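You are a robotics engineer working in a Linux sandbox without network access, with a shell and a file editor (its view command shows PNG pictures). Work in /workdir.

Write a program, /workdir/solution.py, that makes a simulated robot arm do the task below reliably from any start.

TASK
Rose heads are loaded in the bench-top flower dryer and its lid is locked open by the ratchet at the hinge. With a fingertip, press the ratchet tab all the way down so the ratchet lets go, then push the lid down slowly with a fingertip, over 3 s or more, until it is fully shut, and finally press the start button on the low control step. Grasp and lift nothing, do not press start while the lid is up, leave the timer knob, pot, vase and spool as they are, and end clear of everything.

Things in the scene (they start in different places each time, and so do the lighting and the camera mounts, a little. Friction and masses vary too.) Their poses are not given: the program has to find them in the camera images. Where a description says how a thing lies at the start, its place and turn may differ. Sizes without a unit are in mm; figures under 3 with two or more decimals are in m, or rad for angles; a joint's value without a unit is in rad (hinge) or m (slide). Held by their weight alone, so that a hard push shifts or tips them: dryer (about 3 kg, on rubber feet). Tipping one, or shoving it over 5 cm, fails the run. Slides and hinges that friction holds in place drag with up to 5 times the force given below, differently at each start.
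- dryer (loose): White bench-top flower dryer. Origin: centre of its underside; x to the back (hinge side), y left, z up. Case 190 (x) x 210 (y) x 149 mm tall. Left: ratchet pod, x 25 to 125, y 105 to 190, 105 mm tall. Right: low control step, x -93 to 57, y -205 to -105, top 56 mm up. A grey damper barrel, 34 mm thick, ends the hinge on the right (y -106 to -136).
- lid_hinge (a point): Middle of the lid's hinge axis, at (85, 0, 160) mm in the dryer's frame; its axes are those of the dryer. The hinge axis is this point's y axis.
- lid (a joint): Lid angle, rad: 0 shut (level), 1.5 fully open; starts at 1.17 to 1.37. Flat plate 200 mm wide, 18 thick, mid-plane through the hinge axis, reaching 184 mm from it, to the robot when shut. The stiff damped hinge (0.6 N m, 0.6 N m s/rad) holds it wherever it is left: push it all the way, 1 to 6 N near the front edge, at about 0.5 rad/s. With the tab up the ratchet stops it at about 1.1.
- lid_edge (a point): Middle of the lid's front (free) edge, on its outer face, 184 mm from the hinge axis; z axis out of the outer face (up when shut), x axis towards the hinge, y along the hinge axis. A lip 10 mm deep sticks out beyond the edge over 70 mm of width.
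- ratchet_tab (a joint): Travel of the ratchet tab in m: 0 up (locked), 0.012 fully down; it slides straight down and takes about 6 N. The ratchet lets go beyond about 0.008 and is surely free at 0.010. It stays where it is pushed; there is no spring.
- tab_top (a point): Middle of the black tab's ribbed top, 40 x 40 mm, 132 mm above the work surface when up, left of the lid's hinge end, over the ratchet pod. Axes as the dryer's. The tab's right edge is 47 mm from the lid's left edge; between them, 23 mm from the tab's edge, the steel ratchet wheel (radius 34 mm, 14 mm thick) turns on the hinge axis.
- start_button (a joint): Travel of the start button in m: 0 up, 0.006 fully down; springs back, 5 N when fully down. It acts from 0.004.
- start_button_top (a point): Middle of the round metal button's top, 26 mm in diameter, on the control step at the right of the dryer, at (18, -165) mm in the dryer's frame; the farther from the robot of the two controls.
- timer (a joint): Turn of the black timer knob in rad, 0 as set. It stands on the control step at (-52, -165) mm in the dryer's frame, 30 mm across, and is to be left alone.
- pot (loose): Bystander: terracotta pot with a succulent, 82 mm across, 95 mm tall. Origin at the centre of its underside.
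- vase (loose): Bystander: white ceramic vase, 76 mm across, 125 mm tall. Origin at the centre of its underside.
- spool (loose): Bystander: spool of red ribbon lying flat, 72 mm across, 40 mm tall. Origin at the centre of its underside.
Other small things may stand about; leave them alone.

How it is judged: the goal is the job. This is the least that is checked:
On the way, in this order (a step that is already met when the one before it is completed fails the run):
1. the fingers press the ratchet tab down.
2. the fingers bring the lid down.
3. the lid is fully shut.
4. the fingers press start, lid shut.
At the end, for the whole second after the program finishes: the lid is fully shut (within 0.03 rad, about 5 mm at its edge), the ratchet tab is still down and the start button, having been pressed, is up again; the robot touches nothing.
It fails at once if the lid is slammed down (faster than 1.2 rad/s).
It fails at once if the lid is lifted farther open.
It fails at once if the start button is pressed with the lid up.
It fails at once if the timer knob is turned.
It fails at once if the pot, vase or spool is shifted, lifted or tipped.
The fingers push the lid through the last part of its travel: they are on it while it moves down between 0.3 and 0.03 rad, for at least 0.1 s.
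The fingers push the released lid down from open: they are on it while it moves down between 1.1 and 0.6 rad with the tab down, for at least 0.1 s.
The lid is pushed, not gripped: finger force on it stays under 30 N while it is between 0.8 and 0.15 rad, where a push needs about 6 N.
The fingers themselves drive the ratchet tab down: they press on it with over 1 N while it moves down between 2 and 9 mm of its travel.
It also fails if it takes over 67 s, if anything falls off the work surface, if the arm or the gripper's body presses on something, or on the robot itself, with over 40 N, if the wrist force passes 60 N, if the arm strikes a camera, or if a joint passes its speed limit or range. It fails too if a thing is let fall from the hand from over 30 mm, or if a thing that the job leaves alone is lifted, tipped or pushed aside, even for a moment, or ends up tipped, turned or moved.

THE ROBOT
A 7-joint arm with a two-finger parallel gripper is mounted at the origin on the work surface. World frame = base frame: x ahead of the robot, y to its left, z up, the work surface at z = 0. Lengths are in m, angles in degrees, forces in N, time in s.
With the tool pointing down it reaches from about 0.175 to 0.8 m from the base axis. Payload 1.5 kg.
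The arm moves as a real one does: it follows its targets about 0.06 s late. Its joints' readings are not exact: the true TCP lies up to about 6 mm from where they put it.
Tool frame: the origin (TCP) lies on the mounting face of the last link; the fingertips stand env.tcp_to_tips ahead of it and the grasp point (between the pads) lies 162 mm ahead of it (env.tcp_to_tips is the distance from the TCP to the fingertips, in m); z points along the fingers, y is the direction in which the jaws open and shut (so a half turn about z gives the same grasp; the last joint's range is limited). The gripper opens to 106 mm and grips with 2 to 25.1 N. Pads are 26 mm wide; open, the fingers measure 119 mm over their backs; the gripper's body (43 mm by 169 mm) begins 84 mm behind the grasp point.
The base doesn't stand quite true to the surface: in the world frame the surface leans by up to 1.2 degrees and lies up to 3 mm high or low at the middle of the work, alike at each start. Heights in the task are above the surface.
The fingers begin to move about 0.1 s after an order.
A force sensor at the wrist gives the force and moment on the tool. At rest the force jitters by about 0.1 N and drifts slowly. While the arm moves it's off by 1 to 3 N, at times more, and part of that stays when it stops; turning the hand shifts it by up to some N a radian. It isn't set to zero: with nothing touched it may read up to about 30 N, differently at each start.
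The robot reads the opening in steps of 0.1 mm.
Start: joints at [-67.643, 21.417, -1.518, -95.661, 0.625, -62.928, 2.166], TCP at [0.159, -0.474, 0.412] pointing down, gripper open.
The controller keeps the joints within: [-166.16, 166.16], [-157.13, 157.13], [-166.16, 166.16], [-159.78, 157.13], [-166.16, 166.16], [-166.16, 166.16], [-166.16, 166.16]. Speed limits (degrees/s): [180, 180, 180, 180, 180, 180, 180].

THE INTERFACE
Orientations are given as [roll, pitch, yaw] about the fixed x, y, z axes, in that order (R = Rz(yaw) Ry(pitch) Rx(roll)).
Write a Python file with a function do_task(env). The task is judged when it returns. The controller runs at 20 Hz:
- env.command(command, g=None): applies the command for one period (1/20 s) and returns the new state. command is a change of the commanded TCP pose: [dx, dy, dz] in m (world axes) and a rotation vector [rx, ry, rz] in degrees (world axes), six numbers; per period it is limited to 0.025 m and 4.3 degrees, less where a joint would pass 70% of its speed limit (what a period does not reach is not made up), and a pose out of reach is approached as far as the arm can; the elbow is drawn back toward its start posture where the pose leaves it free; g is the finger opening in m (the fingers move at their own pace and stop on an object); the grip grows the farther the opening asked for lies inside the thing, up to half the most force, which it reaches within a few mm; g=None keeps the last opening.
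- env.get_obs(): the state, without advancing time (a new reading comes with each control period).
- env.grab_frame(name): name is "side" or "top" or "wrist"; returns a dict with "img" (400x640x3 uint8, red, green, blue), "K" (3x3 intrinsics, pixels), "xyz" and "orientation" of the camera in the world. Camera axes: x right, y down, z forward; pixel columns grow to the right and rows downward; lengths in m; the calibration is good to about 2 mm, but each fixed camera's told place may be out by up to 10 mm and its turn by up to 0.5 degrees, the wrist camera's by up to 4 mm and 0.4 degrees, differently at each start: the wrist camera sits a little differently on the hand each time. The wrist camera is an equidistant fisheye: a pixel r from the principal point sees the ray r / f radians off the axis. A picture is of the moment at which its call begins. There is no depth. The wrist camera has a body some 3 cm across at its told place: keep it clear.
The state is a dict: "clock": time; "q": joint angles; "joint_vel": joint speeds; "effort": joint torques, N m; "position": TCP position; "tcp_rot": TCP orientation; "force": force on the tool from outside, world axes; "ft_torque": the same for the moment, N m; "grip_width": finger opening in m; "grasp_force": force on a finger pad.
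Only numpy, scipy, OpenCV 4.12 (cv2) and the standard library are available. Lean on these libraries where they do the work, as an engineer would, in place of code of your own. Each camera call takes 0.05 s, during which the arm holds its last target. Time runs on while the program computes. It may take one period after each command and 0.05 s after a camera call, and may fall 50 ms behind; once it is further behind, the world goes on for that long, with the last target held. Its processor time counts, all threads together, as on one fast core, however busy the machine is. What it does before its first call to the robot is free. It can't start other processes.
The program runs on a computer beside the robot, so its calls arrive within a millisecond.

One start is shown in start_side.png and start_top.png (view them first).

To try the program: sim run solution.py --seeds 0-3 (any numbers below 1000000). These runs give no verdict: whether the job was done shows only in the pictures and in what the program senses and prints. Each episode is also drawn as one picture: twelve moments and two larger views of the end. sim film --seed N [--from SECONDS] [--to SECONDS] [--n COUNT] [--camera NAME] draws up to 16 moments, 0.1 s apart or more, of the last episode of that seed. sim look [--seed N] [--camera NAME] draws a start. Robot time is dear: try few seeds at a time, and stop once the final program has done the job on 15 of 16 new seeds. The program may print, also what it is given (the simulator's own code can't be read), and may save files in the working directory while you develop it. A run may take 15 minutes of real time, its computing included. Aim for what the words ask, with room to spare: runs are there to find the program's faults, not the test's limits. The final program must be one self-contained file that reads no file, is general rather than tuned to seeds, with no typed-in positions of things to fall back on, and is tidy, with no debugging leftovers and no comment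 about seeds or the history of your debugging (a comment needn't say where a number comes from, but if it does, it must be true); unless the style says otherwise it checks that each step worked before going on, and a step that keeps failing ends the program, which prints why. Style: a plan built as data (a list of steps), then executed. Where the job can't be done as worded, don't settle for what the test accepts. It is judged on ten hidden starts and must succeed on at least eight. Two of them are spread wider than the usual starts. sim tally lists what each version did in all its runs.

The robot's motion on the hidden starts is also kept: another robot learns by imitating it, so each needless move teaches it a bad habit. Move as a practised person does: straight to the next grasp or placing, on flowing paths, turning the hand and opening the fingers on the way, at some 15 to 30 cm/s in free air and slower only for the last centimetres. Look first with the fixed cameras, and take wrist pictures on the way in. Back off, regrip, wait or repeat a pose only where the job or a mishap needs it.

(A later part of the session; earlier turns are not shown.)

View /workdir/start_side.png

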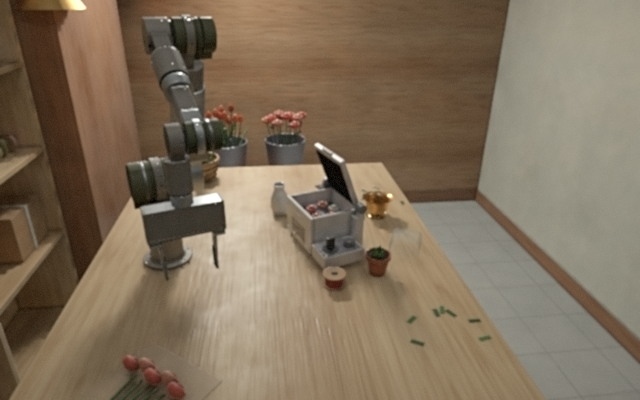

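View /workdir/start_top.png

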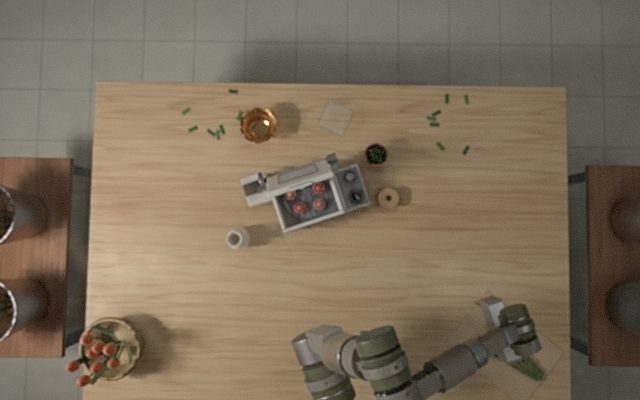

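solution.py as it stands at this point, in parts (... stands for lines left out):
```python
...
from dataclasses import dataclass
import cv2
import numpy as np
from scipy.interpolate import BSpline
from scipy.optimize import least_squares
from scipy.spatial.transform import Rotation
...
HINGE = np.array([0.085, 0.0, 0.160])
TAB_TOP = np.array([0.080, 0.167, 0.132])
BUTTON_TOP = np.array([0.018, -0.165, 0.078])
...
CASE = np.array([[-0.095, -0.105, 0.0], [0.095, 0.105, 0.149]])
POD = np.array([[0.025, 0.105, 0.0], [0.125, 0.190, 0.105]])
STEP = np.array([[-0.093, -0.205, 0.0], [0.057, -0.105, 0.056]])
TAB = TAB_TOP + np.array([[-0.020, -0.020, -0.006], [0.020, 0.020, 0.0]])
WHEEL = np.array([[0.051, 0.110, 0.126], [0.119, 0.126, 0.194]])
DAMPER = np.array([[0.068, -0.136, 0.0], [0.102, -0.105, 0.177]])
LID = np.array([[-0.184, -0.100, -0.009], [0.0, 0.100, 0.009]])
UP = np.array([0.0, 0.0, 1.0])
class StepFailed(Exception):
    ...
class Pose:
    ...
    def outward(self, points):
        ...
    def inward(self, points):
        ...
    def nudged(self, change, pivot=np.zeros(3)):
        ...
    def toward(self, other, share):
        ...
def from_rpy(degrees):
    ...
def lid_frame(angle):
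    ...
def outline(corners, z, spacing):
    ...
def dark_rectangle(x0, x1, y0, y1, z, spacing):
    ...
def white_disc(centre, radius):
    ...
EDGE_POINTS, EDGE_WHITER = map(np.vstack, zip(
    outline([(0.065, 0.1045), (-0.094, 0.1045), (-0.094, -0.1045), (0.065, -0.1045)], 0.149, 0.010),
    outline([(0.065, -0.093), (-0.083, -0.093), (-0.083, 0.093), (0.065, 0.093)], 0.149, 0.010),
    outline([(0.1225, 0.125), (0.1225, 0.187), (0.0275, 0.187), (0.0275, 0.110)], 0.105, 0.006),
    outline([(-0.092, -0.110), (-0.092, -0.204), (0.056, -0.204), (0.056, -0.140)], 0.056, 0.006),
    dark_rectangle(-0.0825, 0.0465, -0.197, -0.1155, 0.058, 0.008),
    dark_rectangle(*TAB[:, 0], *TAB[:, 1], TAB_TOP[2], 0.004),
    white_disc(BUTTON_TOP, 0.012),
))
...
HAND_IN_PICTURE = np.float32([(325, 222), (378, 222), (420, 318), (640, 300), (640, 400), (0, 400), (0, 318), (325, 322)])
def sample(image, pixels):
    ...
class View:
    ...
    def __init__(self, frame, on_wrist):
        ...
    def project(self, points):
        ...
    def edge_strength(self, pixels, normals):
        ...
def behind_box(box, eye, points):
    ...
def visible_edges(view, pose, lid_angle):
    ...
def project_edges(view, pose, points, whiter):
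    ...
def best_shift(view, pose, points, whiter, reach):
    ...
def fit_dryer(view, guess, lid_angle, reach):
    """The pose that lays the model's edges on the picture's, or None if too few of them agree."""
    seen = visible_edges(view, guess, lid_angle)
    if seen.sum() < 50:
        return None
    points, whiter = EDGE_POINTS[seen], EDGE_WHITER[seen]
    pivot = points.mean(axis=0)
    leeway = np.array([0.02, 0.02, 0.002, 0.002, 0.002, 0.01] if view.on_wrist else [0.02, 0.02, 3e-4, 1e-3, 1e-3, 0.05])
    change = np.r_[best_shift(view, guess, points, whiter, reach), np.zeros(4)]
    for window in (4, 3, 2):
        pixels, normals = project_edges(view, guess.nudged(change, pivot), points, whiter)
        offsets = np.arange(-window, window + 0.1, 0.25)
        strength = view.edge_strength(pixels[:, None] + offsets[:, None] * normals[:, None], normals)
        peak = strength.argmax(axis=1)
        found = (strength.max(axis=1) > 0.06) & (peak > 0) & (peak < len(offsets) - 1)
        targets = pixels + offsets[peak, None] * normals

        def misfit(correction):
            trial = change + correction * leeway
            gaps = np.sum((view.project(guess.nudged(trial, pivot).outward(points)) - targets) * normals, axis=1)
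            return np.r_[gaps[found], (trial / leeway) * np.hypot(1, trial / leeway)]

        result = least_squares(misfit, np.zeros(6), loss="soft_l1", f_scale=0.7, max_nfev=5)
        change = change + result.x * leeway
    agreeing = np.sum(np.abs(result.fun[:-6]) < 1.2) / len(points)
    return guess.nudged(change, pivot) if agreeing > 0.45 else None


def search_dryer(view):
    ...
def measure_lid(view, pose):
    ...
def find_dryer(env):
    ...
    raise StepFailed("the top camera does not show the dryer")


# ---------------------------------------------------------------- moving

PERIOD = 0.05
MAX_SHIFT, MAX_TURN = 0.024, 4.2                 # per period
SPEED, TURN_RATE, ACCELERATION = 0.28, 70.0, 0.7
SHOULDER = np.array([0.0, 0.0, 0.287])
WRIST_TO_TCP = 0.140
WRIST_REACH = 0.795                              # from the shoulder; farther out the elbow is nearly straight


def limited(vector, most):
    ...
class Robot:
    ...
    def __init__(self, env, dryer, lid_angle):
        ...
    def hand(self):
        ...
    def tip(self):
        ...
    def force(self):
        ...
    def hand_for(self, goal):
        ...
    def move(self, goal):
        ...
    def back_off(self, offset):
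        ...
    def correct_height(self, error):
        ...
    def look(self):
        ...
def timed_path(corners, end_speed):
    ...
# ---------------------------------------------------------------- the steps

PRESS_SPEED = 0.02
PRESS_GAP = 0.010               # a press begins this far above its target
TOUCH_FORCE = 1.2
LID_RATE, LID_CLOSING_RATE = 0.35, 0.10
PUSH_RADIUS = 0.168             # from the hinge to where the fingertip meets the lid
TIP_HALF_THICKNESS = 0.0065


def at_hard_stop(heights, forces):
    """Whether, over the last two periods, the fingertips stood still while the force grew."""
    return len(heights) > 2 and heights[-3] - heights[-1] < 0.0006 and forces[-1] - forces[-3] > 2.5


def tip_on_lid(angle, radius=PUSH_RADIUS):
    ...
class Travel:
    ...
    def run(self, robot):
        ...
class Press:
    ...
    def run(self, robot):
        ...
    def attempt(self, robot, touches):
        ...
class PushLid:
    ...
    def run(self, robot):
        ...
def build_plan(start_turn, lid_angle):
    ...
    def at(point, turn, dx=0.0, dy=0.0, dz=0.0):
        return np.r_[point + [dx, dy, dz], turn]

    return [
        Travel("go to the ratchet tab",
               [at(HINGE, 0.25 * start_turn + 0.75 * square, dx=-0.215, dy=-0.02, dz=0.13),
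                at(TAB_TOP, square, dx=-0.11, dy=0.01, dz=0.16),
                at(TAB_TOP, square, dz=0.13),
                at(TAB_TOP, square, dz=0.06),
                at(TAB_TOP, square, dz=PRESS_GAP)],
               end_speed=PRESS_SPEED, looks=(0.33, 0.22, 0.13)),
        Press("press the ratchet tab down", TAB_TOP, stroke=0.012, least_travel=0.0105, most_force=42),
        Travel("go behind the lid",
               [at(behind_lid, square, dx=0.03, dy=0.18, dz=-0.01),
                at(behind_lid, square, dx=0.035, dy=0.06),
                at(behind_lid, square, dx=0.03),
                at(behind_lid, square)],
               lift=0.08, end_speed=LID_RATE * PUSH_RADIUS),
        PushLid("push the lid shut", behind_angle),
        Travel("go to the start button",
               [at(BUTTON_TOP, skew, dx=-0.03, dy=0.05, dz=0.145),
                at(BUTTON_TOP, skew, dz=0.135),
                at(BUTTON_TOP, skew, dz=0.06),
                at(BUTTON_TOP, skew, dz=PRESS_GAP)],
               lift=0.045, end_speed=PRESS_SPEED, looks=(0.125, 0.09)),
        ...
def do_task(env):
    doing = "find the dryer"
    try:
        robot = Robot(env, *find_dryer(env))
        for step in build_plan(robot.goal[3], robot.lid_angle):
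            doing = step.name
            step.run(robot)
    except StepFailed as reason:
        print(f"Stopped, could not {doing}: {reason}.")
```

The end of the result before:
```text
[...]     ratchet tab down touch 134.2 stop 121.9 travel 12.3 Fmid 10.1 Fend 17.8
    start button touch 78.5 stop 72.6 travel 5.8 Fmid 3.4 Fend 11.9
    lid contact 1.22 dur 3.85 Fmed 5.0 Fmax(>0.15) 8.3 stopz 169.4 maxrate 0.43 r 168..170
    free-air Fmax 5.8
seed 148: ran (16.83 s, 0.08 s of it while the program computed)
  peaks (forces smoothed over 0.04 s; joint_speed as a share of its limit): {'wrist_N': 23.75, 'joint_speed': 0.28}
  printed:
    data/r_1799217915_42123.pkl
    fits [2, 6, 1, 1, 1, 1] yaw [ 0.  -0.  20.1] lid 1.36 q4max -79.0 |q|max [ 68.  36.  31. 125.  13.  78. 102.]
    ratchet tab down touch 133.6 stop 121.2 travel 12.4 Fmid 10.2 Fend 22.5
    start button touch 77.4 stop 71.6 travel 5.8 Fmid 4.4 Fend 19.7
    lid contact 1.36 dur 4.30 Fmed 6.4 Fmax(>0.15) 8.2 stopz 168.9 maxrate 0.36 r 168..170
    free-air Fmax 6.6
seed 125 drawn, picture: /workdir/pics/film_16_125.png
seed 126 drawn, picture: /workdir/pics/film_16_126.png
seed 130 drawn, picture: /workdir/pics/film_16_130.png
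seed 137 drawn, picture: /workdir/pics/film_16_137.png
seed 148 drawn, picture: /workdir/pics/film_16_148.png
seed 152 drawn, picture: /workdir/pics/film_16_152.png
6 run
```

```bash
cd /workdir; python3 - <<'E'
import pickle,glob,numpy as np
np.set_printoptions(suppress=True,precision=1,linewidth=170)
for f in sorted(glob.glob('data/r_*')):
    rows=pickle.load(open(f,'rb'))['rows']; f0=np.median([r[4] for r in rows[:5]],0)
    c=[(np.linalg.norm(x[4]-f0),i) for i,x in enumerate(rows) if x[0][:2] in('go','wi') and (i<6 or rows[i-6][0]==x[0])]
    for v,i in sorted(c)[-2:]: print(f[-9:],rows[i][0],round(rows[i][1],2),round(v,1),rows[i][3]*1e3)
P=np.array([r[3] for r in rows]);T=np.array([r[1] for r in rows]); print((np.linalg.norm(np.diff(P,axis=0),axis=1)/np.diff(T)*100).round().astype(int))
E
sim film --seed 125 --from 3 --to 15.5 --n 16 --camera wrist
mv data/r_* old/
cat solution.py wrap.txt > dev2.py; cat >> dev2.py <<'E'
WRIST_REACH=0.735
_at=Press.attempt; _n=[0]
def _a(self,robot,touches):
    _n[0]+=1
    if _n[0]==2:
        robot.back_off(np.array([0.0,-0.03,0.003])); [robot.move(robot.goal) for _ in range(4)]
    r=_at(self,robot,touches); print('attempt',self.name,r,touches,robot.tip()); return r
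Press.attempt=_a
E
sim run dev2.py --seeds 152
```

```text
41308.pkl go to the ratchet tab 2.3 4.8 [-94.5 -54.  286. ]
41308.pkl go to the ratchet tab 2.85 4.9 [-58.9  99.6 286. ]
41319.pkl go to the start button 13.58 5.7 [  19.8 -163.7  134.1]
41319.pkl go to the ratchet tab 2.98 5.7 [-58.4 104.4 285.9]
41582.pkl go to the ratchet tab 2.98 5.8 [ 70.2 167.6 238.6]
41582.pkl go to the ratchet tab 2.38 6.3 [-50.1 110.2 290.6]
42171.pkl go to the start button 13.1 6.5 [  15.5 -162.8  185.7]
42171.pkl go to the ratchet tab 3.3 6.6 [-29.3 136.4 287.7]
40373.pkl go to the ratchet tab 3.58 5.2 [ 60.  167.3 249. ]
40373.pkl go to the ratchet tab 2.53 5.8 [-143.9    3.9  288.3]
42123.pkl go to the start button 13.23 5.7 [  17.2 -165.4  149.8]
42123.pkl go to the ratchet tab 2.88 6.6 [-48.7 111.9 289.6]
[ 4 12 10  9  9 16 24 25 27 28 28 28 28 28 28 27 27 28 28 28 28 28 28 28 28 28 28 28 28 28 28 28 28 28 28 28 28 28 28 28 28 25 21 41 26 28 28 28 28 28 27 18 43 25 28 28
 27 25 23 24 21 16 28 25 25 28 28 24 20 16 12  9  5  2  2  2  2  2  2  2  2  2  1  0  1  2  2  2  2  2  2  2  2  2  2  2  2  0  0  1  0  0  3 11 17 20 22 26 29 29 28 28
 28 28 28 27 23 20 18 20 22 25 28 30 29 28 28 27 23 19 14 13 13 13  9  3  4  8  6  6  6  6  6  3  1  4  6  6  6  6  6  6  6  6  6  6  6  6  6  6  6  6  6  6  6  6  6  6
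  6  6  6  6  6  6  6  6  6  6  6  6  6  6  6  6  6  6  6  6  6  6  6  6  6  6  6  6  6  6  6  6  6  6  6  6  6  6  6  6  6  6  6  6  6  6  6  6  5  5  5  4  4  4  3  3
  2  2  2  2  2  0  0  0  0  2 11 12 17 17 19 22 26 28 28 28 28 28 28 28 26 21 17 14 14 25 27 22 34 31 18 16 13  9  5  2  2  1  2  2  2  2  2  2  2  2  2  2  2  2  2  2
  2  0  0  0  0  1  4 11 15 19 23 26 28 29 27 24 20 16 12  9  6  2]
picture: /workdir/pics/part_0_125.png
seed 152: ran (21.33 s, 0.08 s of it while the program computed)
  peaks (forces smoothed over 0.04 s; joint_speed as a share of its limit): {'wrist_N': 26.71, 'joint_speed': 0.36}
  printed:
    attempt press the ratchet tab down True [np.float64(0.1283314217051836)] [0.07967157 0.16676468 0.1159372 ]
    attempt press the start button False [np.float64(0.06530677747585455)] [ 0.01795088 -0.19553532  0.06470035]
    attempt press the start button True [np.float64(0.06530677747585455), np.float64(0.07547369078597332)] [ 0.01774764 -0.16548279  0.06972831]
    data/r_1799217947_41319.pkl
    fits [1, 28, 2, 5, 4, 0, 0] yaw [  0.1  -0.1 -11.2] lid 1.34 q4max -62.0 |q|max [ 68.  50.  32. 116.  20.  85.  78.]
    ratchet tab down touch 128.3 stop 115.9 travel 12.3 Fmid 10.7 Fend 16.7
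    start button touch 65.3 stop 64.7 travel 0.6 Fmid 14.0 Fend 24.8
    lid contact 1.32 dur 4.15 Fmed 6.2 Fmax(>0.15) 8.2 stopz 170.0 maxrate 0.39 r 168..171
    free-air Fmax 5.7
seed 152 drawn, picture: /workdir/pics/film_17_152.png
1 run
```

View /workdir/pics/part_0_125.png

View /workdir/pics/film_17_152.png

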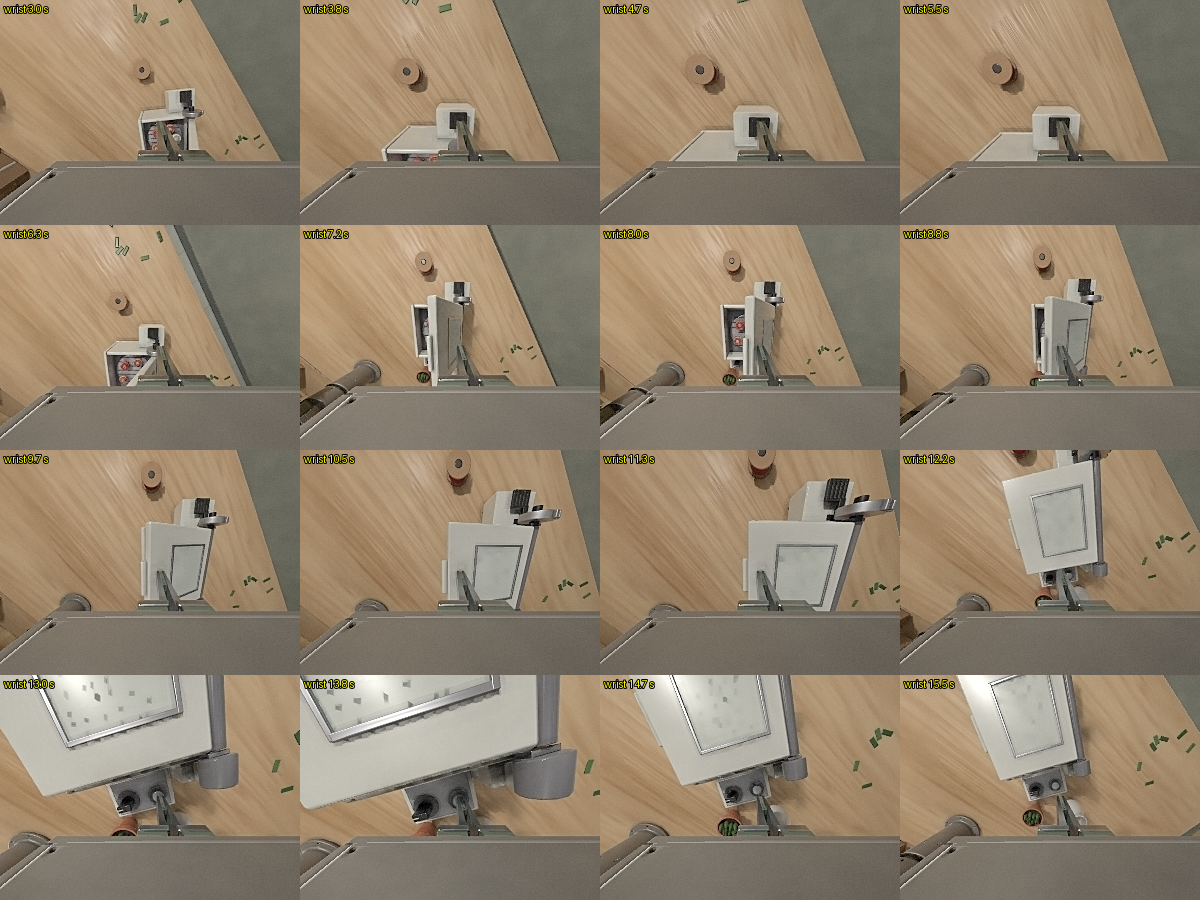

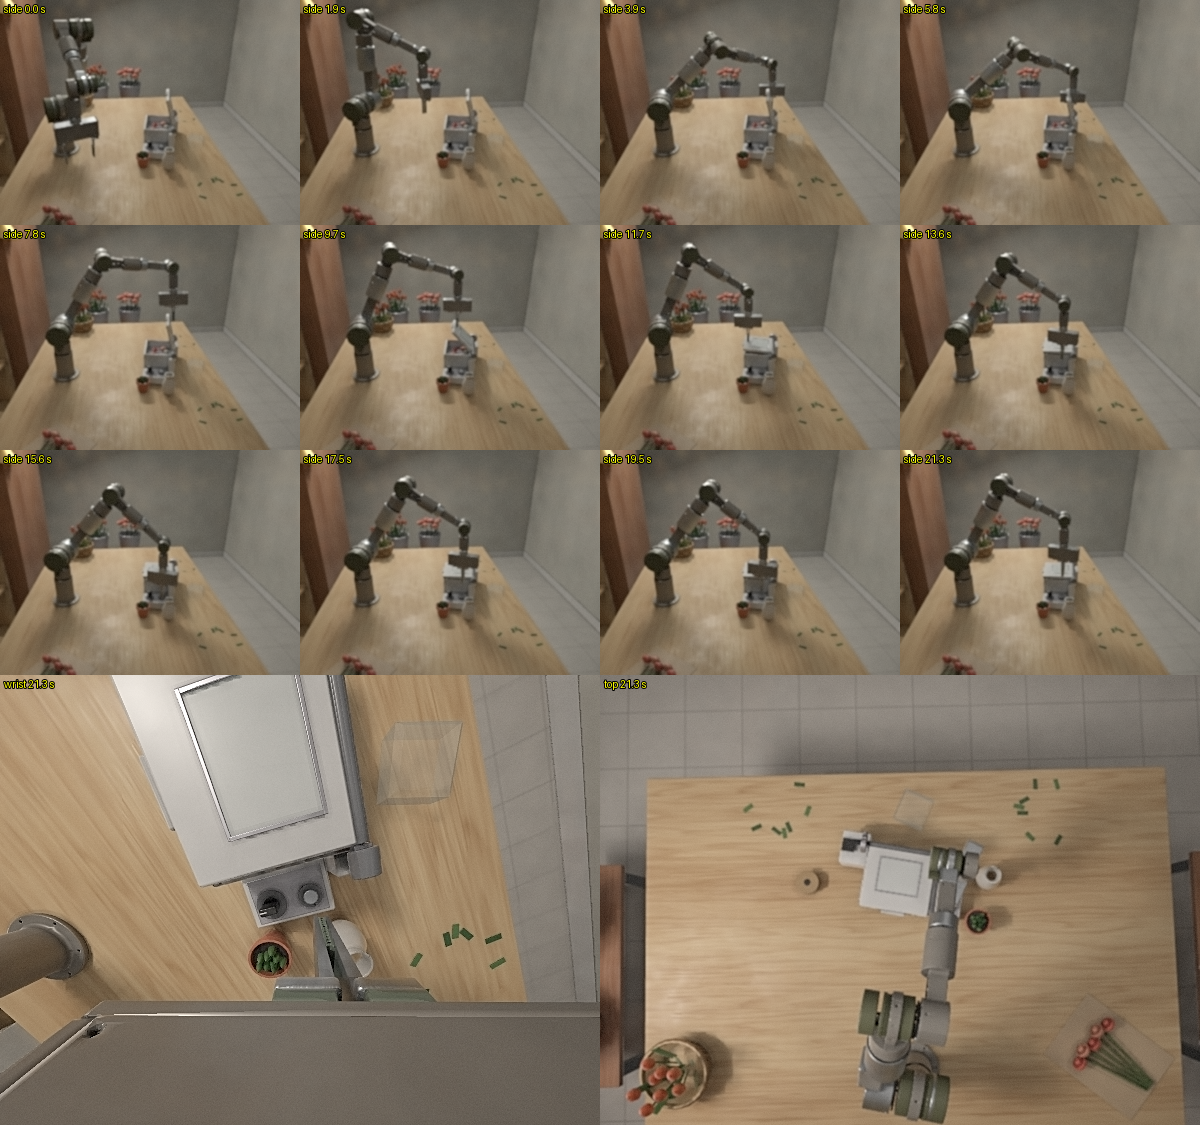

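```bash
cd /workdir; python3 - <<'E'
s=open('solution.py').read()
s=s.replace("looks=(0.33, 0.22, 0.13)","looks=(0.27, 0.13)").replace("looks=(0.125, 0.09)","looks=(0.10,)")
s=s.replace('''{reason}.")
''','''{reason}.")
    else:
        print("Done: ratchet released, lid shut, start pressed.")
''')
s=s.replace('''    leeway = np.array([0.02, 0.02, 0.002''','''    # How freely each of the six pose values may leave the guess; the distant top camera tells little of height and tilt.
    leeway = np.array([0.02, 0.02, 0.002''')
s=s.replace('''            return np.r_[gaps[found], (trial / leeway) * np.hypot(1, trial / leeway)]''','''            strain = trial / leeway
            return np.r_[gaps[found], strain * np.hypot(1, strain)]     # the factor offsets the robust loss''')
s=s.replace("TIP_HALF_THICKNESS = 0.0065\n","TIP_HALF_THICKNESS = 0.0065\nMOST_LID_FORCE = 28.0\n").replace("push > 32","push > MOST_LID_FORCE")
s=s.replace("SPEED, TURN_RATE, ACCELERATION = 0.28, 70.0, 0.7","SPEED, TURN_RATE, ACCELERATION = 0.28, 70.0, 0.7  # in free air").replace("4.2                 # per","4.2                  # per").replace("0.795                              #","0.795                               #")
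open('solution.py','w').write(s)
E
sed -n '/^# -* moving/,$p' solution.py; python3 -m pyflakes solution.py 2>&1 | head -3; sim run solution.py --seeds 2000-2007
```

```text
# ---------------------------------------------------------------- moving

PERIOD = 0.05
MAX_SHIFT, MAX_TURN = 0.024, 4.2                  # per period
SPEED, TURN_RATE, ACCELERATION = 0.28, 70.0, 0.7  # in free air
SHOULDER = np.array([0.0, 0.0, 0.287])
WRIST_TO_TCP = 0.140
WRIST_REACH = 0.795                               # from the shoulder; farther out the elbow is nearly straight


def limited(vector, most):
    return vector * min(1.0, most / (np.linalg.norm(vector) + 1e-12))


class Robot:
    """The arm, steered by a goal in the dryer's frame: the fingertips' (x, y, z) and the hand's turn."""

    def __init__(self, env, dryer, lid_angle):
        self.env = env
        self.dryer = dryer              # latest estimate
        self.frame = dryer              # follows the estimate smoothly; goals are given in it
        self.lid_angle = lid_angle
        self.seen_closely = False
        self.state = env.get_obs()
        self.commanded = self.hand()
        turn = (dryer.rotation.inv() * self.commanded.rotation).as_euler("xyz", degrees=True)[2]
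        self.goal = np.r_[self.tip(), turn]

    def hand(self):
        return Pose(np.array(self.state["position"]), from_rpy(self.state["tcp_rot"]))

    def tip(self):
        return self.frame.inward(self.hand().outward(self.env.tcp_to_tips * UP))

    def force(self):
        return self.frame.rotation.apply(np.array(self.state["force"]), inverse=True)

    def hand_for(self, goal):
        """The hand points down, leaning back to the base only as far as the arm's reach demands."""
        tip = self.frame.outward(goal[:3])
        upright = self.frame.rotation * from_rpy([180, 0, goal[3]])
        axis = np.cross(tip, UP) / np.hypot(tip[0], tip[1])
        leans = np.radians(np.arange(0, 30, 0.1))
        rotations = Rotation.from_rotvec(np.outer(leans, axis)) * upright
        wrists = tip - rotations.apply((self.env.tcp_to_tips + WRIST_TO_TCP) * UP)
        reachable = np.flatnonzero(np.linalg.norm(wrists - SHOULDER, axis=1) < WRIST_REACH)
        if not len(reachable):
            raise StepFailed("the dryer is out of reach")
        rotation = rotations[int(reachable[0])]
        return Pose(tip - rotation.apply(self.env.tcp_to_tips * UP), rotation)

    def move(self, goal):
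        """One control period toward the goal, with the fingers closed."""
        self.goal = np.array(goal)
        self.frame = self.frame.toward(self.dryer, 0.25)
        wanted = self.hand_for(self.goal)
        shift = limited(wanted.position - self.commanded.position, MAX_SHIFT)
        turn = limited((wanted.rotation * self.commanded.rotation.inv()).as_rotvec(degrees=True), MAX_TURN)
        self.state = self.env.command(np.r_[shift, turn], 0.0)
        self.commanded = Pose(self.commanded.position + shift, Rotation.from_rotvec(turn, degrees=True) * self.commanded.rotation)

    def back_off(self, offset):
        for goal in np.linspace(self.goal, self.goal + np.r_[offset, 0], 12):
            self.move(goal)

    def correct_height(self, error):
        """Shift the dryer's estimate to a height found by touch."""
        self.dryer = self.dryer.nudged(np.r_[error * UP, np.zeros(3)])

    def look(self):
        """Refine the dryer's pose from a wrist picture, if the model fits it."""
        pose = fit_dryer(View(self.env.grab_frame("wrist"), on_wrist=True), self.dryer, self.lid_angle, reach=0.036)
        if pose is not None:
            self.dryer, self.seen_closely = pose, True


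def timed_path(corners, end_speed):
    """A smooth path from rest that cuts the inner corners, as goals and the times at which to pass them."""
    degree = min(3, len(corners) - 1)
    knots = np.r_[np.zeros(degree), np.linspace(0, 1, len(corners) - degree + 1), np.ones(degree)]
    goals = BSpline(knots, np.array(corners), degree)(np.linspace(0, 1, 200))
    steps = np.diff(goals, axis=0)
    lengths = np.linalg.norm(steps[:, :3], axis=1) + 1e-9
    bends = np.linalg.norm(np.diff(steps[:, :3] / lengths[:, None], axis=0), axis=1) / lengths[1:]
    inner = np.minimum(np.sqrt(ACCELERATION / (bends + 1e-9)), TURN_RATE * lengths[1:] / (np.abs(steps[1:, 3]) + 1e-9))
    speeds = np.r_[0.0, np.minimum(inner, SPEED), end_speed]
    for i, length in enumerate(lengths):
        speeds[i + 1] = min(speeds[i + 1], np.sqrt(speeds[i] ** 2 + 2 * ACCELERATION * length))
    for i, length in reversed(list(enumerate(lengths))):
        speeds[i] = min(speeds[i], np.sqrt(speeds[i + 1] ** 2 + 2 * ACCELERATION * length))
    return goals, np.r_[0, np.cumsum(2 * lengths / (speeds[:-1] + speeds[1:]))]


# ---------------------------------------------------------------- the steps

PRESS_SPEED = 0.02
PRESS_GAP = 0.010               # a press begins this far above its target
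TOUCH_FORCE = 1.2
LID_RATE, LID_CLOSING_RATE = 0.35, 0.10
PUSH_RADIUS = 0.168             # from the hinge to where the fingertip meets the lid
TIP_HALF_THICKNESS = 0.0065
MOST_LID_FORCE = 28.0


def at_hard_stop(heights, forces):
    """Whether, over the last two periods, the fingertips stood still while the force grew."""
    return len(heights) > 2 and heights[-3] - heights[-1] < 0.0006 and forces[-1] - forces[-3] > 2.5


def tip_on_lid(angle, radius=PUSH_RADIUS):
    """Where the fingertips are when their front edge rests on the lid's outer face."""
    return lid_frame(angle).outward([-radius, 0, LID[1, 2]]) + [TIP_HALF_THICKNESS, 0, 0]


@dataclass
class Travel:
    """Rise by lift, then flow through free air past the corners to the last of them."""
    name: str
    corners: list
    lift: float = 0.0
    end_speed: float = 0.0
    looks: tuple = ()           # distances from the path's end at which to take wrist pictures

    def run(self, robot):
        rise = [robot.goal + np.r_[self.lift * UP, 0]] if self.lift else []
        goals, times = timed_path([robot.goal, *rise, *self.corners], self.end_speed)
        to_go = np.linalg.norm(goals[:, :3] - goals[-1, :3], axis=1)
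        look_times = [times[np.argmax(to_go < distance)] for distance in self.looks]
        t = 0.0
        while t < times[-1]:
            t += PERIOD
            # The arm holds its target during a picture, so that target is set half a period ahead.
            looking = bool(look_times) and t >= look_times[0]
            robot.move([np.interp(t + looking * PERIOD / 2, times, column) for column in goals.T])
            if looking:
                look_times.pop(0)
                robot.look()
                t += PERIOD
                if not look_times and not robot.seen_closely:
                    raise StepFailed("the wrist camera does not show the dryer")
        if np.linalg.norm(robot.tip() - robot.goal[:3]) > 0.015:
            raise StepFailed("the arm did not arrive")


@dataclass
class Press:
    """Press straight down until the part, having moved far enough, meets its end stop."""
    name: str
    top: np.ndarray
    stroke: float
    least_travel: float
    most_force: float

    def run(self, robot):
        touches = []
        if self.attempt(robot, touches):
            return
        turn = robot.goal[3]
        Travel("rise for another look", [np.r_[self.top + 0.09 * UP, turn]]).run(robot)
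        robot.look()
        Travel("come down again", [np.r_[self.top + PRESS_GAP * UP, turn]], end_speed=PRESS_SPEED).run(robot)
        if not self.attempt(robot, touches):
            robot.back_off(0.06 * UP)
            raise StepFailed("twice it did not move through its stroke to a stop")

    def attempt(self, robot, touches):
        """One press. touches holds the height at which each press met the part, which may stay part way down."""
        heights, readings = [], []
        touches.append(-np.inf)
        while True:
            robot.move(robot.goal - np.r_[PRESS_SPEED * PERIOD * UP, 0])
            heights.append(robot.tip()[2])
            readings.append(robot.force()[2])
            forces = np.array(readings) - np.median(readings[:5])
            if forces[-1] < TOUCH_FORCE:
                touches[-1] = -np.inf
            else:
                touches[-1] = max(touches[-1], heights[-1])
            if max(touches) - heights[-1] > self.least_travel and at_hard_stop(heights, forces):
                robot.correct_height(heights[-1] - (self.top[2] - self.stroke))
                return True
            if forces[-1] > self.most_force or heights[-1] < self.top[2] - self.stroke - 0.009:
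                return False


@dataclass
class PushLid:
    """Follow the lid's arc with the fingertips, from just behind it until it rests on the case."""
    name: str
    start_angle: float

    def run(self, robot):
        angle, radius = self.start_angle, PUSH_RADIUS
        heights, readings = [], []
        shut_height = tip_on_lid(0.0)[2]
        while True:
            angle -= PERIOD * np.interp(angle, [0.02, 0.13], [LID_CLOSING_RATE, LID_RATE])
            robot.move(np.r_[tip_on_lid(angle, radius), robot.goal[3]])
            heights.append(robot.tip()[2])
            readings.append(robot.force())
            forces = np.array(readings) - np.median(readings[:3], axis=0)
            if heights[-1] < shut_height + 0.005 and at_hard_stop(heights, forces[:, 2]):
                robot.lid_angle = 0.0
                return
            drag, _, push = lid_frame(angle).rotation.apply(forces[-1], inverse=True)
            if push > MOST_LID_FORCE or heights[-1] < shut_height - 0.010:
                robot.back_off(lid_frame(angle).rotation.apply(0.04 * UP))
                raise StepFailed("it stopped short of shut" if push > MOST_LID_FORCE else "the fingers are not on it")
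            # A little drag toward the hinge keeps the dryer on its feet while the lid is steep.
            wanted_drag = -push * np.interp(angle, [0.6, 0.9], [0.0, 0.5])
            radius = np.clip(radius + 5e-5 * (wanted_drag - drag), PUSH_RADIUS - 0.012, PUSH_RADIUS + 0.003)


def build_plan(start_turn, lid_angle):
    """The job as a list of steps, in the dryer's frame."""
    square = 90.0       # the gripper's body lies along the lid's side, with the camera away from it
    skew = 75.0         # at the button, the body clears both the damper and the lid
    behind_angle = lid_angle + 0.14
    behind_lid = tip_on_lid(behind_angle)

    def at(point, turn, dx=0.0, dy=0.0, dz=0.0):
        return np.r_[point + [dx, dy, dz], turn]

    return [
        Travel("go to the ratchet tab",
               [at(HINGE, 0.25 * start_turn + 0.75 * square, dx=-0.215, dy=-0.02, dz=0.13),
                at(TAB_TOP, square, dx=-0.11, dy=0.01, dz=0.16),
                at(TAB_TOP, square, dz=0.13),
                at(TAB_TOP, square, dz=0.06),
                at(TAB_TOP, square, dz=PRESS_GAP)],
               end_speed=PRESS_SPEED, looks=(0.27, 0.13)),
        Press("press the ratchet tab down", TAB_TOP, stroke=0.012, least_travel=0.0105, most_force=42),
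        Travel("go behind the lid",
               [at(behind_lid, square, dx=0.03, dy=0.18, dz=-0.01),
                at(behind_lid, square, dx=0.035, dy=0.06),
                at(behind_lid, square, dx=0.03),
                at(behind_lid, square)],
               lift=0.08, end_speed=LID_RATE * PUSH_RADIUS),
        PushLid("push the lid shut", behind_angle),
        Travel("go to the start button",
               [at(BUTTON_TOP, skew, dx=-0.03, dy=0.05, dz=0.145),
                at(BUTTON_TOP, skew, dz=0.135),
                at(BUTTON_TOP, skew, dz=0.06),
                at(BUTTON_TOP, skew, dz=PRESS_GAP)],
               lift=0.045, end_speed=PRESS_SPEED, looks=(0.10,)),
        Press("press the start button", BUTTON_TOP, stroke=0.006, least_travel=0.003, most_force=22),
        Travel("withdraw", [at(BUTTON_TOP, skew, dz=0.13)]),
    ]


def do_task(env):
    doing = "find the dryer"
    try:
        robot = Robot(env, *find_dryer(env))
        for step in build_plan(robot.goal[3], robot.lid_angle):
            doing = step.name
            step.run(robot)
    except StepFailed as reason:
        print(f"Stopped, could not {doing}: {reason}.")
    else:
        print("Done: ratchet released, lid shut, start pressed.")
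seed 2000: ran (16.48 s, 0.08 s of it while the program computed)
  peaks (forces smoothed over 0.04 s; joint_speed as a share of its limit): {'wrist_N': 21.04, 'joint_speed': 0.26}
  printed:
    Done: ratchet released, lid shut, start pressed.
seed 2001: ran (16.99 s, 0.09 s of it while the program computed)
  peaks (forces smoothed over 0.04 s; joint_speed as a share of its limit): {'wrist_N': 17.7, 'joint_speed': 0.25}
  printed:
    Done: ratchet released, lid shut, start pressed.
seed 2002: ran (16.69 s, 0.09 s of it while the program computed)
  peaks (forces smoothed over 0.04 s; joint_speed as a share of its limit): {'wrist_N': 18.12, 'joint_speed': 0.29}
  printed:
    Done: ratchet released, lid shut, start pressed.
seed 2003: ran (16.19 s, 0.09 s of it while the program computed)
  peaks (forces smoothed over 0.04 s; joint_speed as a share of its limit): {'wrist_N': 19.8, 'joint_speed': 0.29}
  printed:
    Done: ratchet released, lid shut, start pressed.
seed 2004: ran (16.49 s, 0.09 s of it while the program computed)
  peaks (forces smoothed over 0.04 s; joint_speed as a share of its limit): {'wrist_N': 17.37, 'joint_speed': 0.28}
  printed:
    Done: ratchet released, lid shut, start pressed.
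seed 2005: ran (16.53 s, 0.08 s of it while the program computed)
  peaks (forces smoothed over 0.04 s; joint_speed as a share of its limit): {'wrist_N': 21.94, 'joint_speed': 0.27}
  printed:
    Done: ratchet released, lid shut, start pressed.
seed 2006: ran (16.78 s, 0.08 s of it while the program computed)
  peaks (forces smoothed over 0.04 s; joint_speed as a share of its limit): {'wrist_N': 19.8, 'joint_speed': 0.26}
  printed:
    Done: ratchet released, lid shut, start pressed.
seed 2007: ran (16.33 s, 0.08 s of it while the program computed)
  peaks (forces smoothed over 0.04 s; joint_speed as a share of its limit): {'wrist_N': 18.88, 'joint_speed': 0.25}
  printed:
    Done: ratchet released, lid shut, start pressed.
seed 2000 drawn, picture: /workdir/pics/film_25_2000.png
seed 2001 drawn, picture: /workdir/pics/film_25_2001.png
seed 2002 drawn, picture: /workdir/pics/film_25_2002.png
seed 2003 drawn, picture: /workdir/pics/film_25_2003.png
seed 2004 drawn, picture: /workdir/pics/film_25_2004.png
seed 2005 drawn, picture: /workdir/pics/film_25_2005.png
seed 2006 drawn, picture: /workdir/pics/film_25_2006.png
seed 2007 drawn, picture: /workdir/pics/film_25_2007.png
8 run
```

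```bash
cd /workdir; sim run solution.py --seeds 2008-2015 | grep -v drawn; python3 - <<'E'
import cv2,glob,numpy as np
ims=[cv2.imread(glob.glob(f'pics/film_*_{s}.png')[0]) for s in range(2000,2016)]
t=[i[675:1010,100:600] for i in ims]
cv2.imwrite('m.png',np.vstack([np.hstack(t[i:i+4]) for i in range(0,16,4)]))
t=[np.hstack([cv2.resize(i[60:200,100:240],(250,250)),cv2.resize(i[510:650,1000:1140],(250,250))]) for i in ims]
cv2.imwrite('m2.png',np.vstack([np.hstack(t[i:i+4]) for i in range(0,16,4)]))
E
sim tally
```

View /workdir/m.png

View /workdir/m2.png

```text
seed 2008: ran (16.5 s, 0.1 s of it while the program computed)
  peaks (forces smoothed over 0.04 s; joint_speed as a share of its limit): {'wrist_N': 20.8, 'joint_speed': 0.28}
  printed:
    Done: ratchet released, lid shut, start pressed.
seed 2009: ran (16.44 s, 0.09 s of it while the program computed)
  peaks (forces smoothed over 0.04 s; joint_speed as a share of its limit): {'wrist_N': 19.23, 'joint_speed': 0.28}
  printed:
    Done: ratchet released, lid shut, start pressed.
seed 2010: ran (16.29 s, 0.09 s of it while the program computed)
  peaks (forces smoothed over 0.04 s; joint_speed as a share of its limit): {'wrist_N': 23.79, 'joint_speed': 0.28}
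  printed:
    Done: ratchet released, lid shut, start pressed.
seed 2011: ran (16.4 s, 0.1 s of it while the program computed)
  peaks (forces smoothed over 0.04 s; joint_speed as a share of its limit): {'wrist_N': 18.84, 'joint_speed': 0.26}
  printed:
    Done: ratchet released, lid shut, start pressed.
seed 2012: ran (16.48 s, 0.08 s of it while the program computed)
  peaks (forces smoothed over 0.04 s; joint_speed as a share of its limit): {'wrist_N': 20.45, 'joint_speed': 0.26}
  printed:
    Done: ratchet released, lid shut, start pressed.
seed 2013: ran (15.88 s, 0.08 s of it while the program computed)
  peaks (forces smoothed over 0.04 s; joint_speed as a share of its limit): {'wrist_N': 20.46, 'joint_speed': 0.26}
  printed:
    Done: ratchet released, lid shut, start pressed.
seed 2014: ran (16.24 s, 0.09 s of it while the program computed)
  peaks (forces smoothed over 0.04 s; joint_speed as a share of its limit): {'wrist_N': 19.0, 'joint_speed': 0.26}
  printed:
    Done: ratchet released, lid shut, start pressed.
seed 2015: ran (16.44 s, 0.09 s of it while the program computed)
  peaks (forces smoothed over 0.04 s; joint_speed as a share of its limit): {'wrist_N': 15.9, 'joint_speed': 0.26}
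  printed:
    Done: ratchet released, lid shut, start pressed.
8 run
version 1, grab.py: 6 runs, on seeds 0-5; peak wrist force 0 N, highest fall 0 mm, largest shift of a thing to be left alone 0 mm
version 2, ex.py: 2 runs, on seeds 0-1; peak wrist force 42 N, highest fall 0 mm, largest shift of a thing to be left alone 0 mm
version 3, dev.py: 2 runs, on seeds 0-1; peak wrist force 27 N, highest fall 0 mm, largest shift of a thing to be left alone 0 mm
version 4, dev.py: 6 runs, on seeds 125-126,130,137,148,152; peak wrist force 24 N, highest fall 0 mm, largest shift of a thing to be left alone 0 mm
version 5, dev2.py: 1 runs, on seeds 152; peak wrist force 27 N, highest fall 0 mm, largest shift of a thing to be left alone 0 mm
version 6, solution.py as it stands: 16 runs, on seeds 2000-2015; peak wrist force 24 N, highest fall 0 mm, largest shift of a thing to be left alone 0 mm
```

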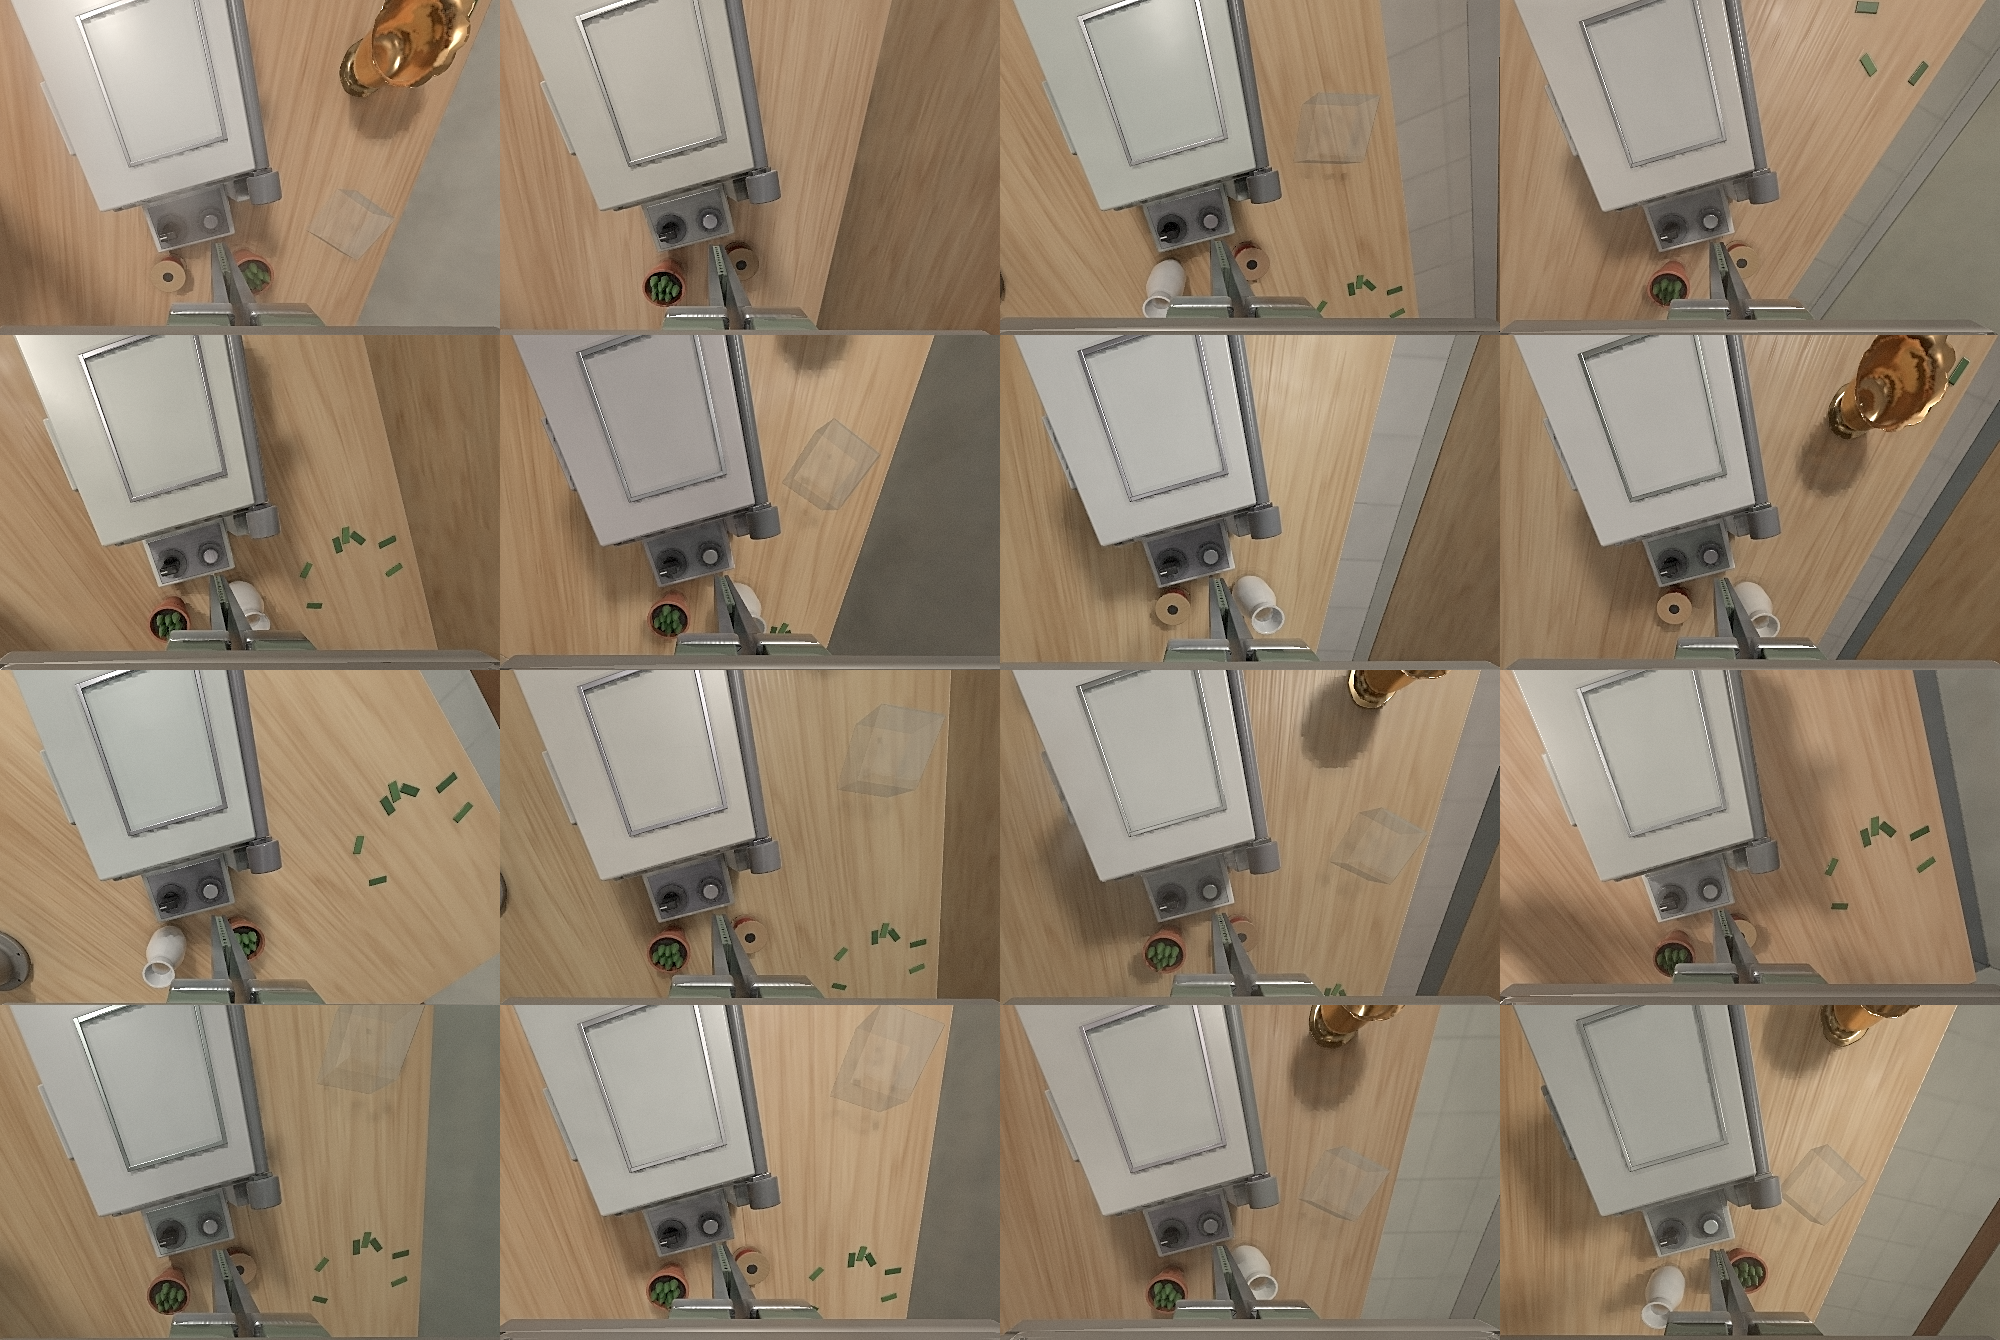

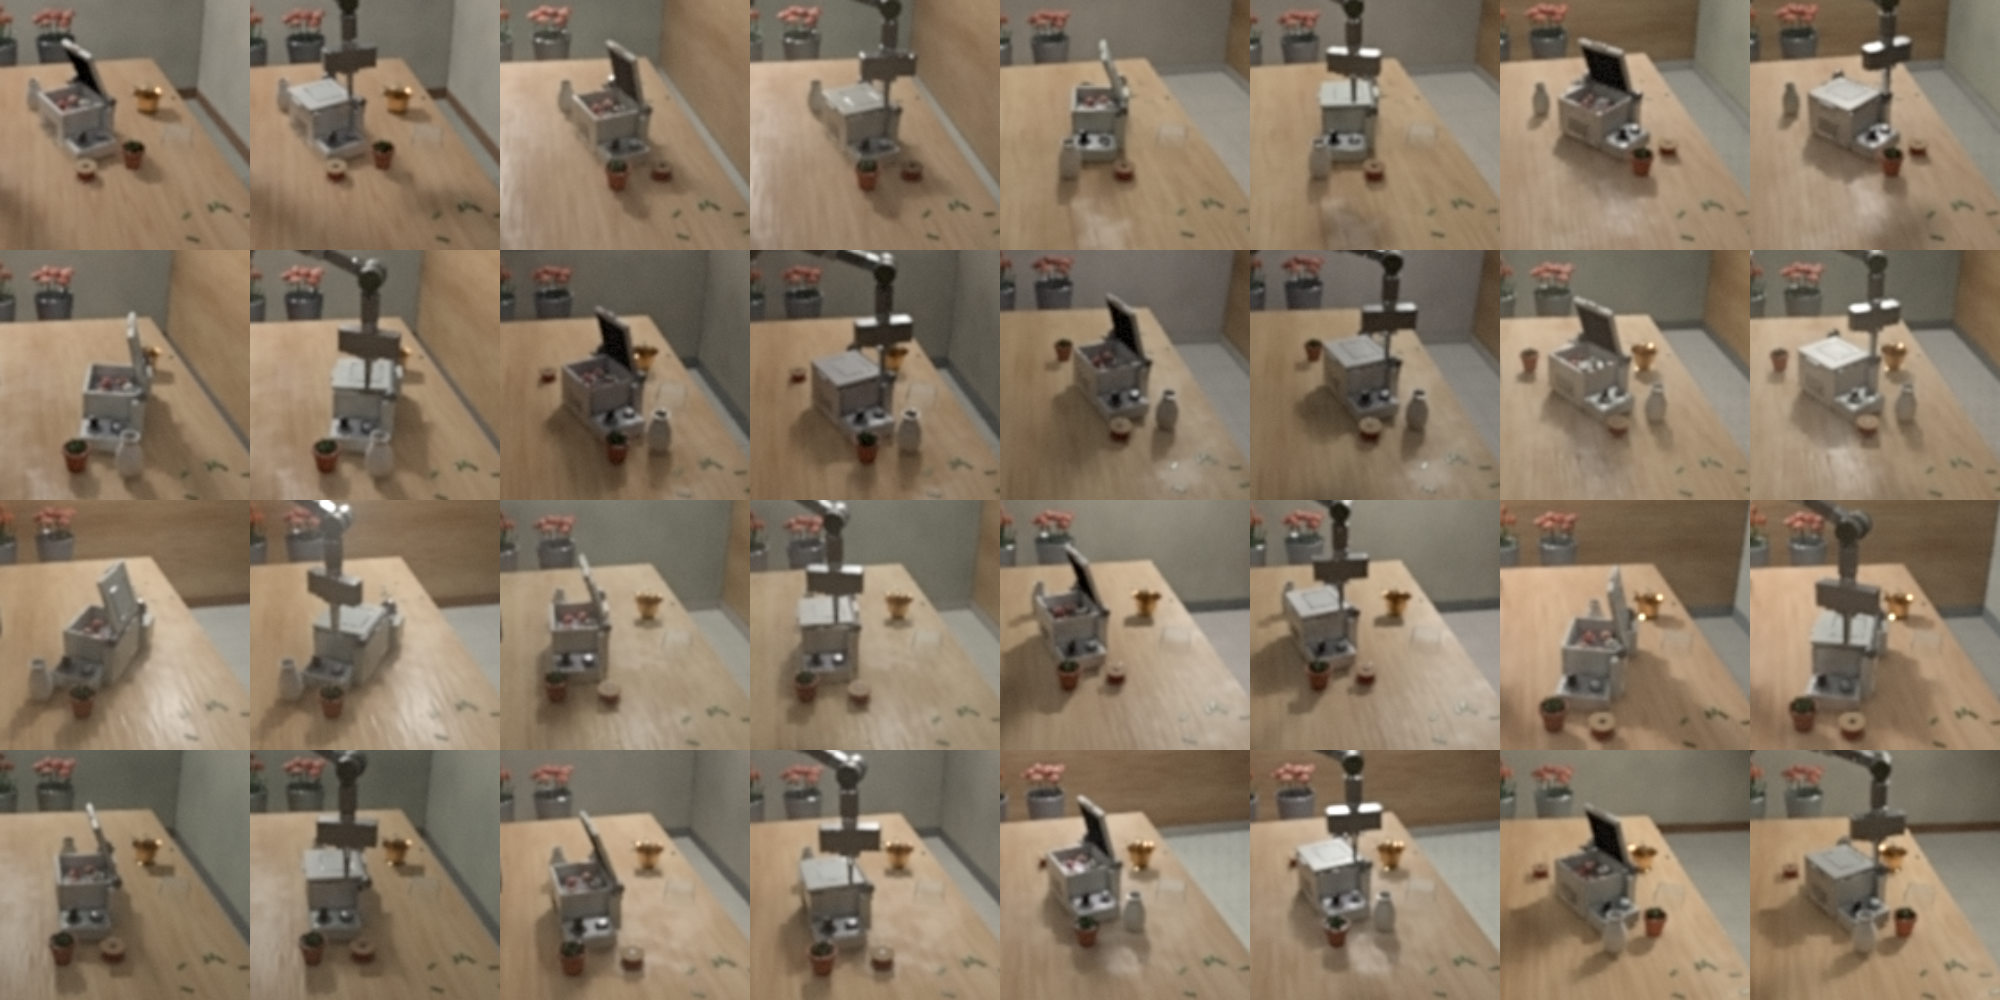

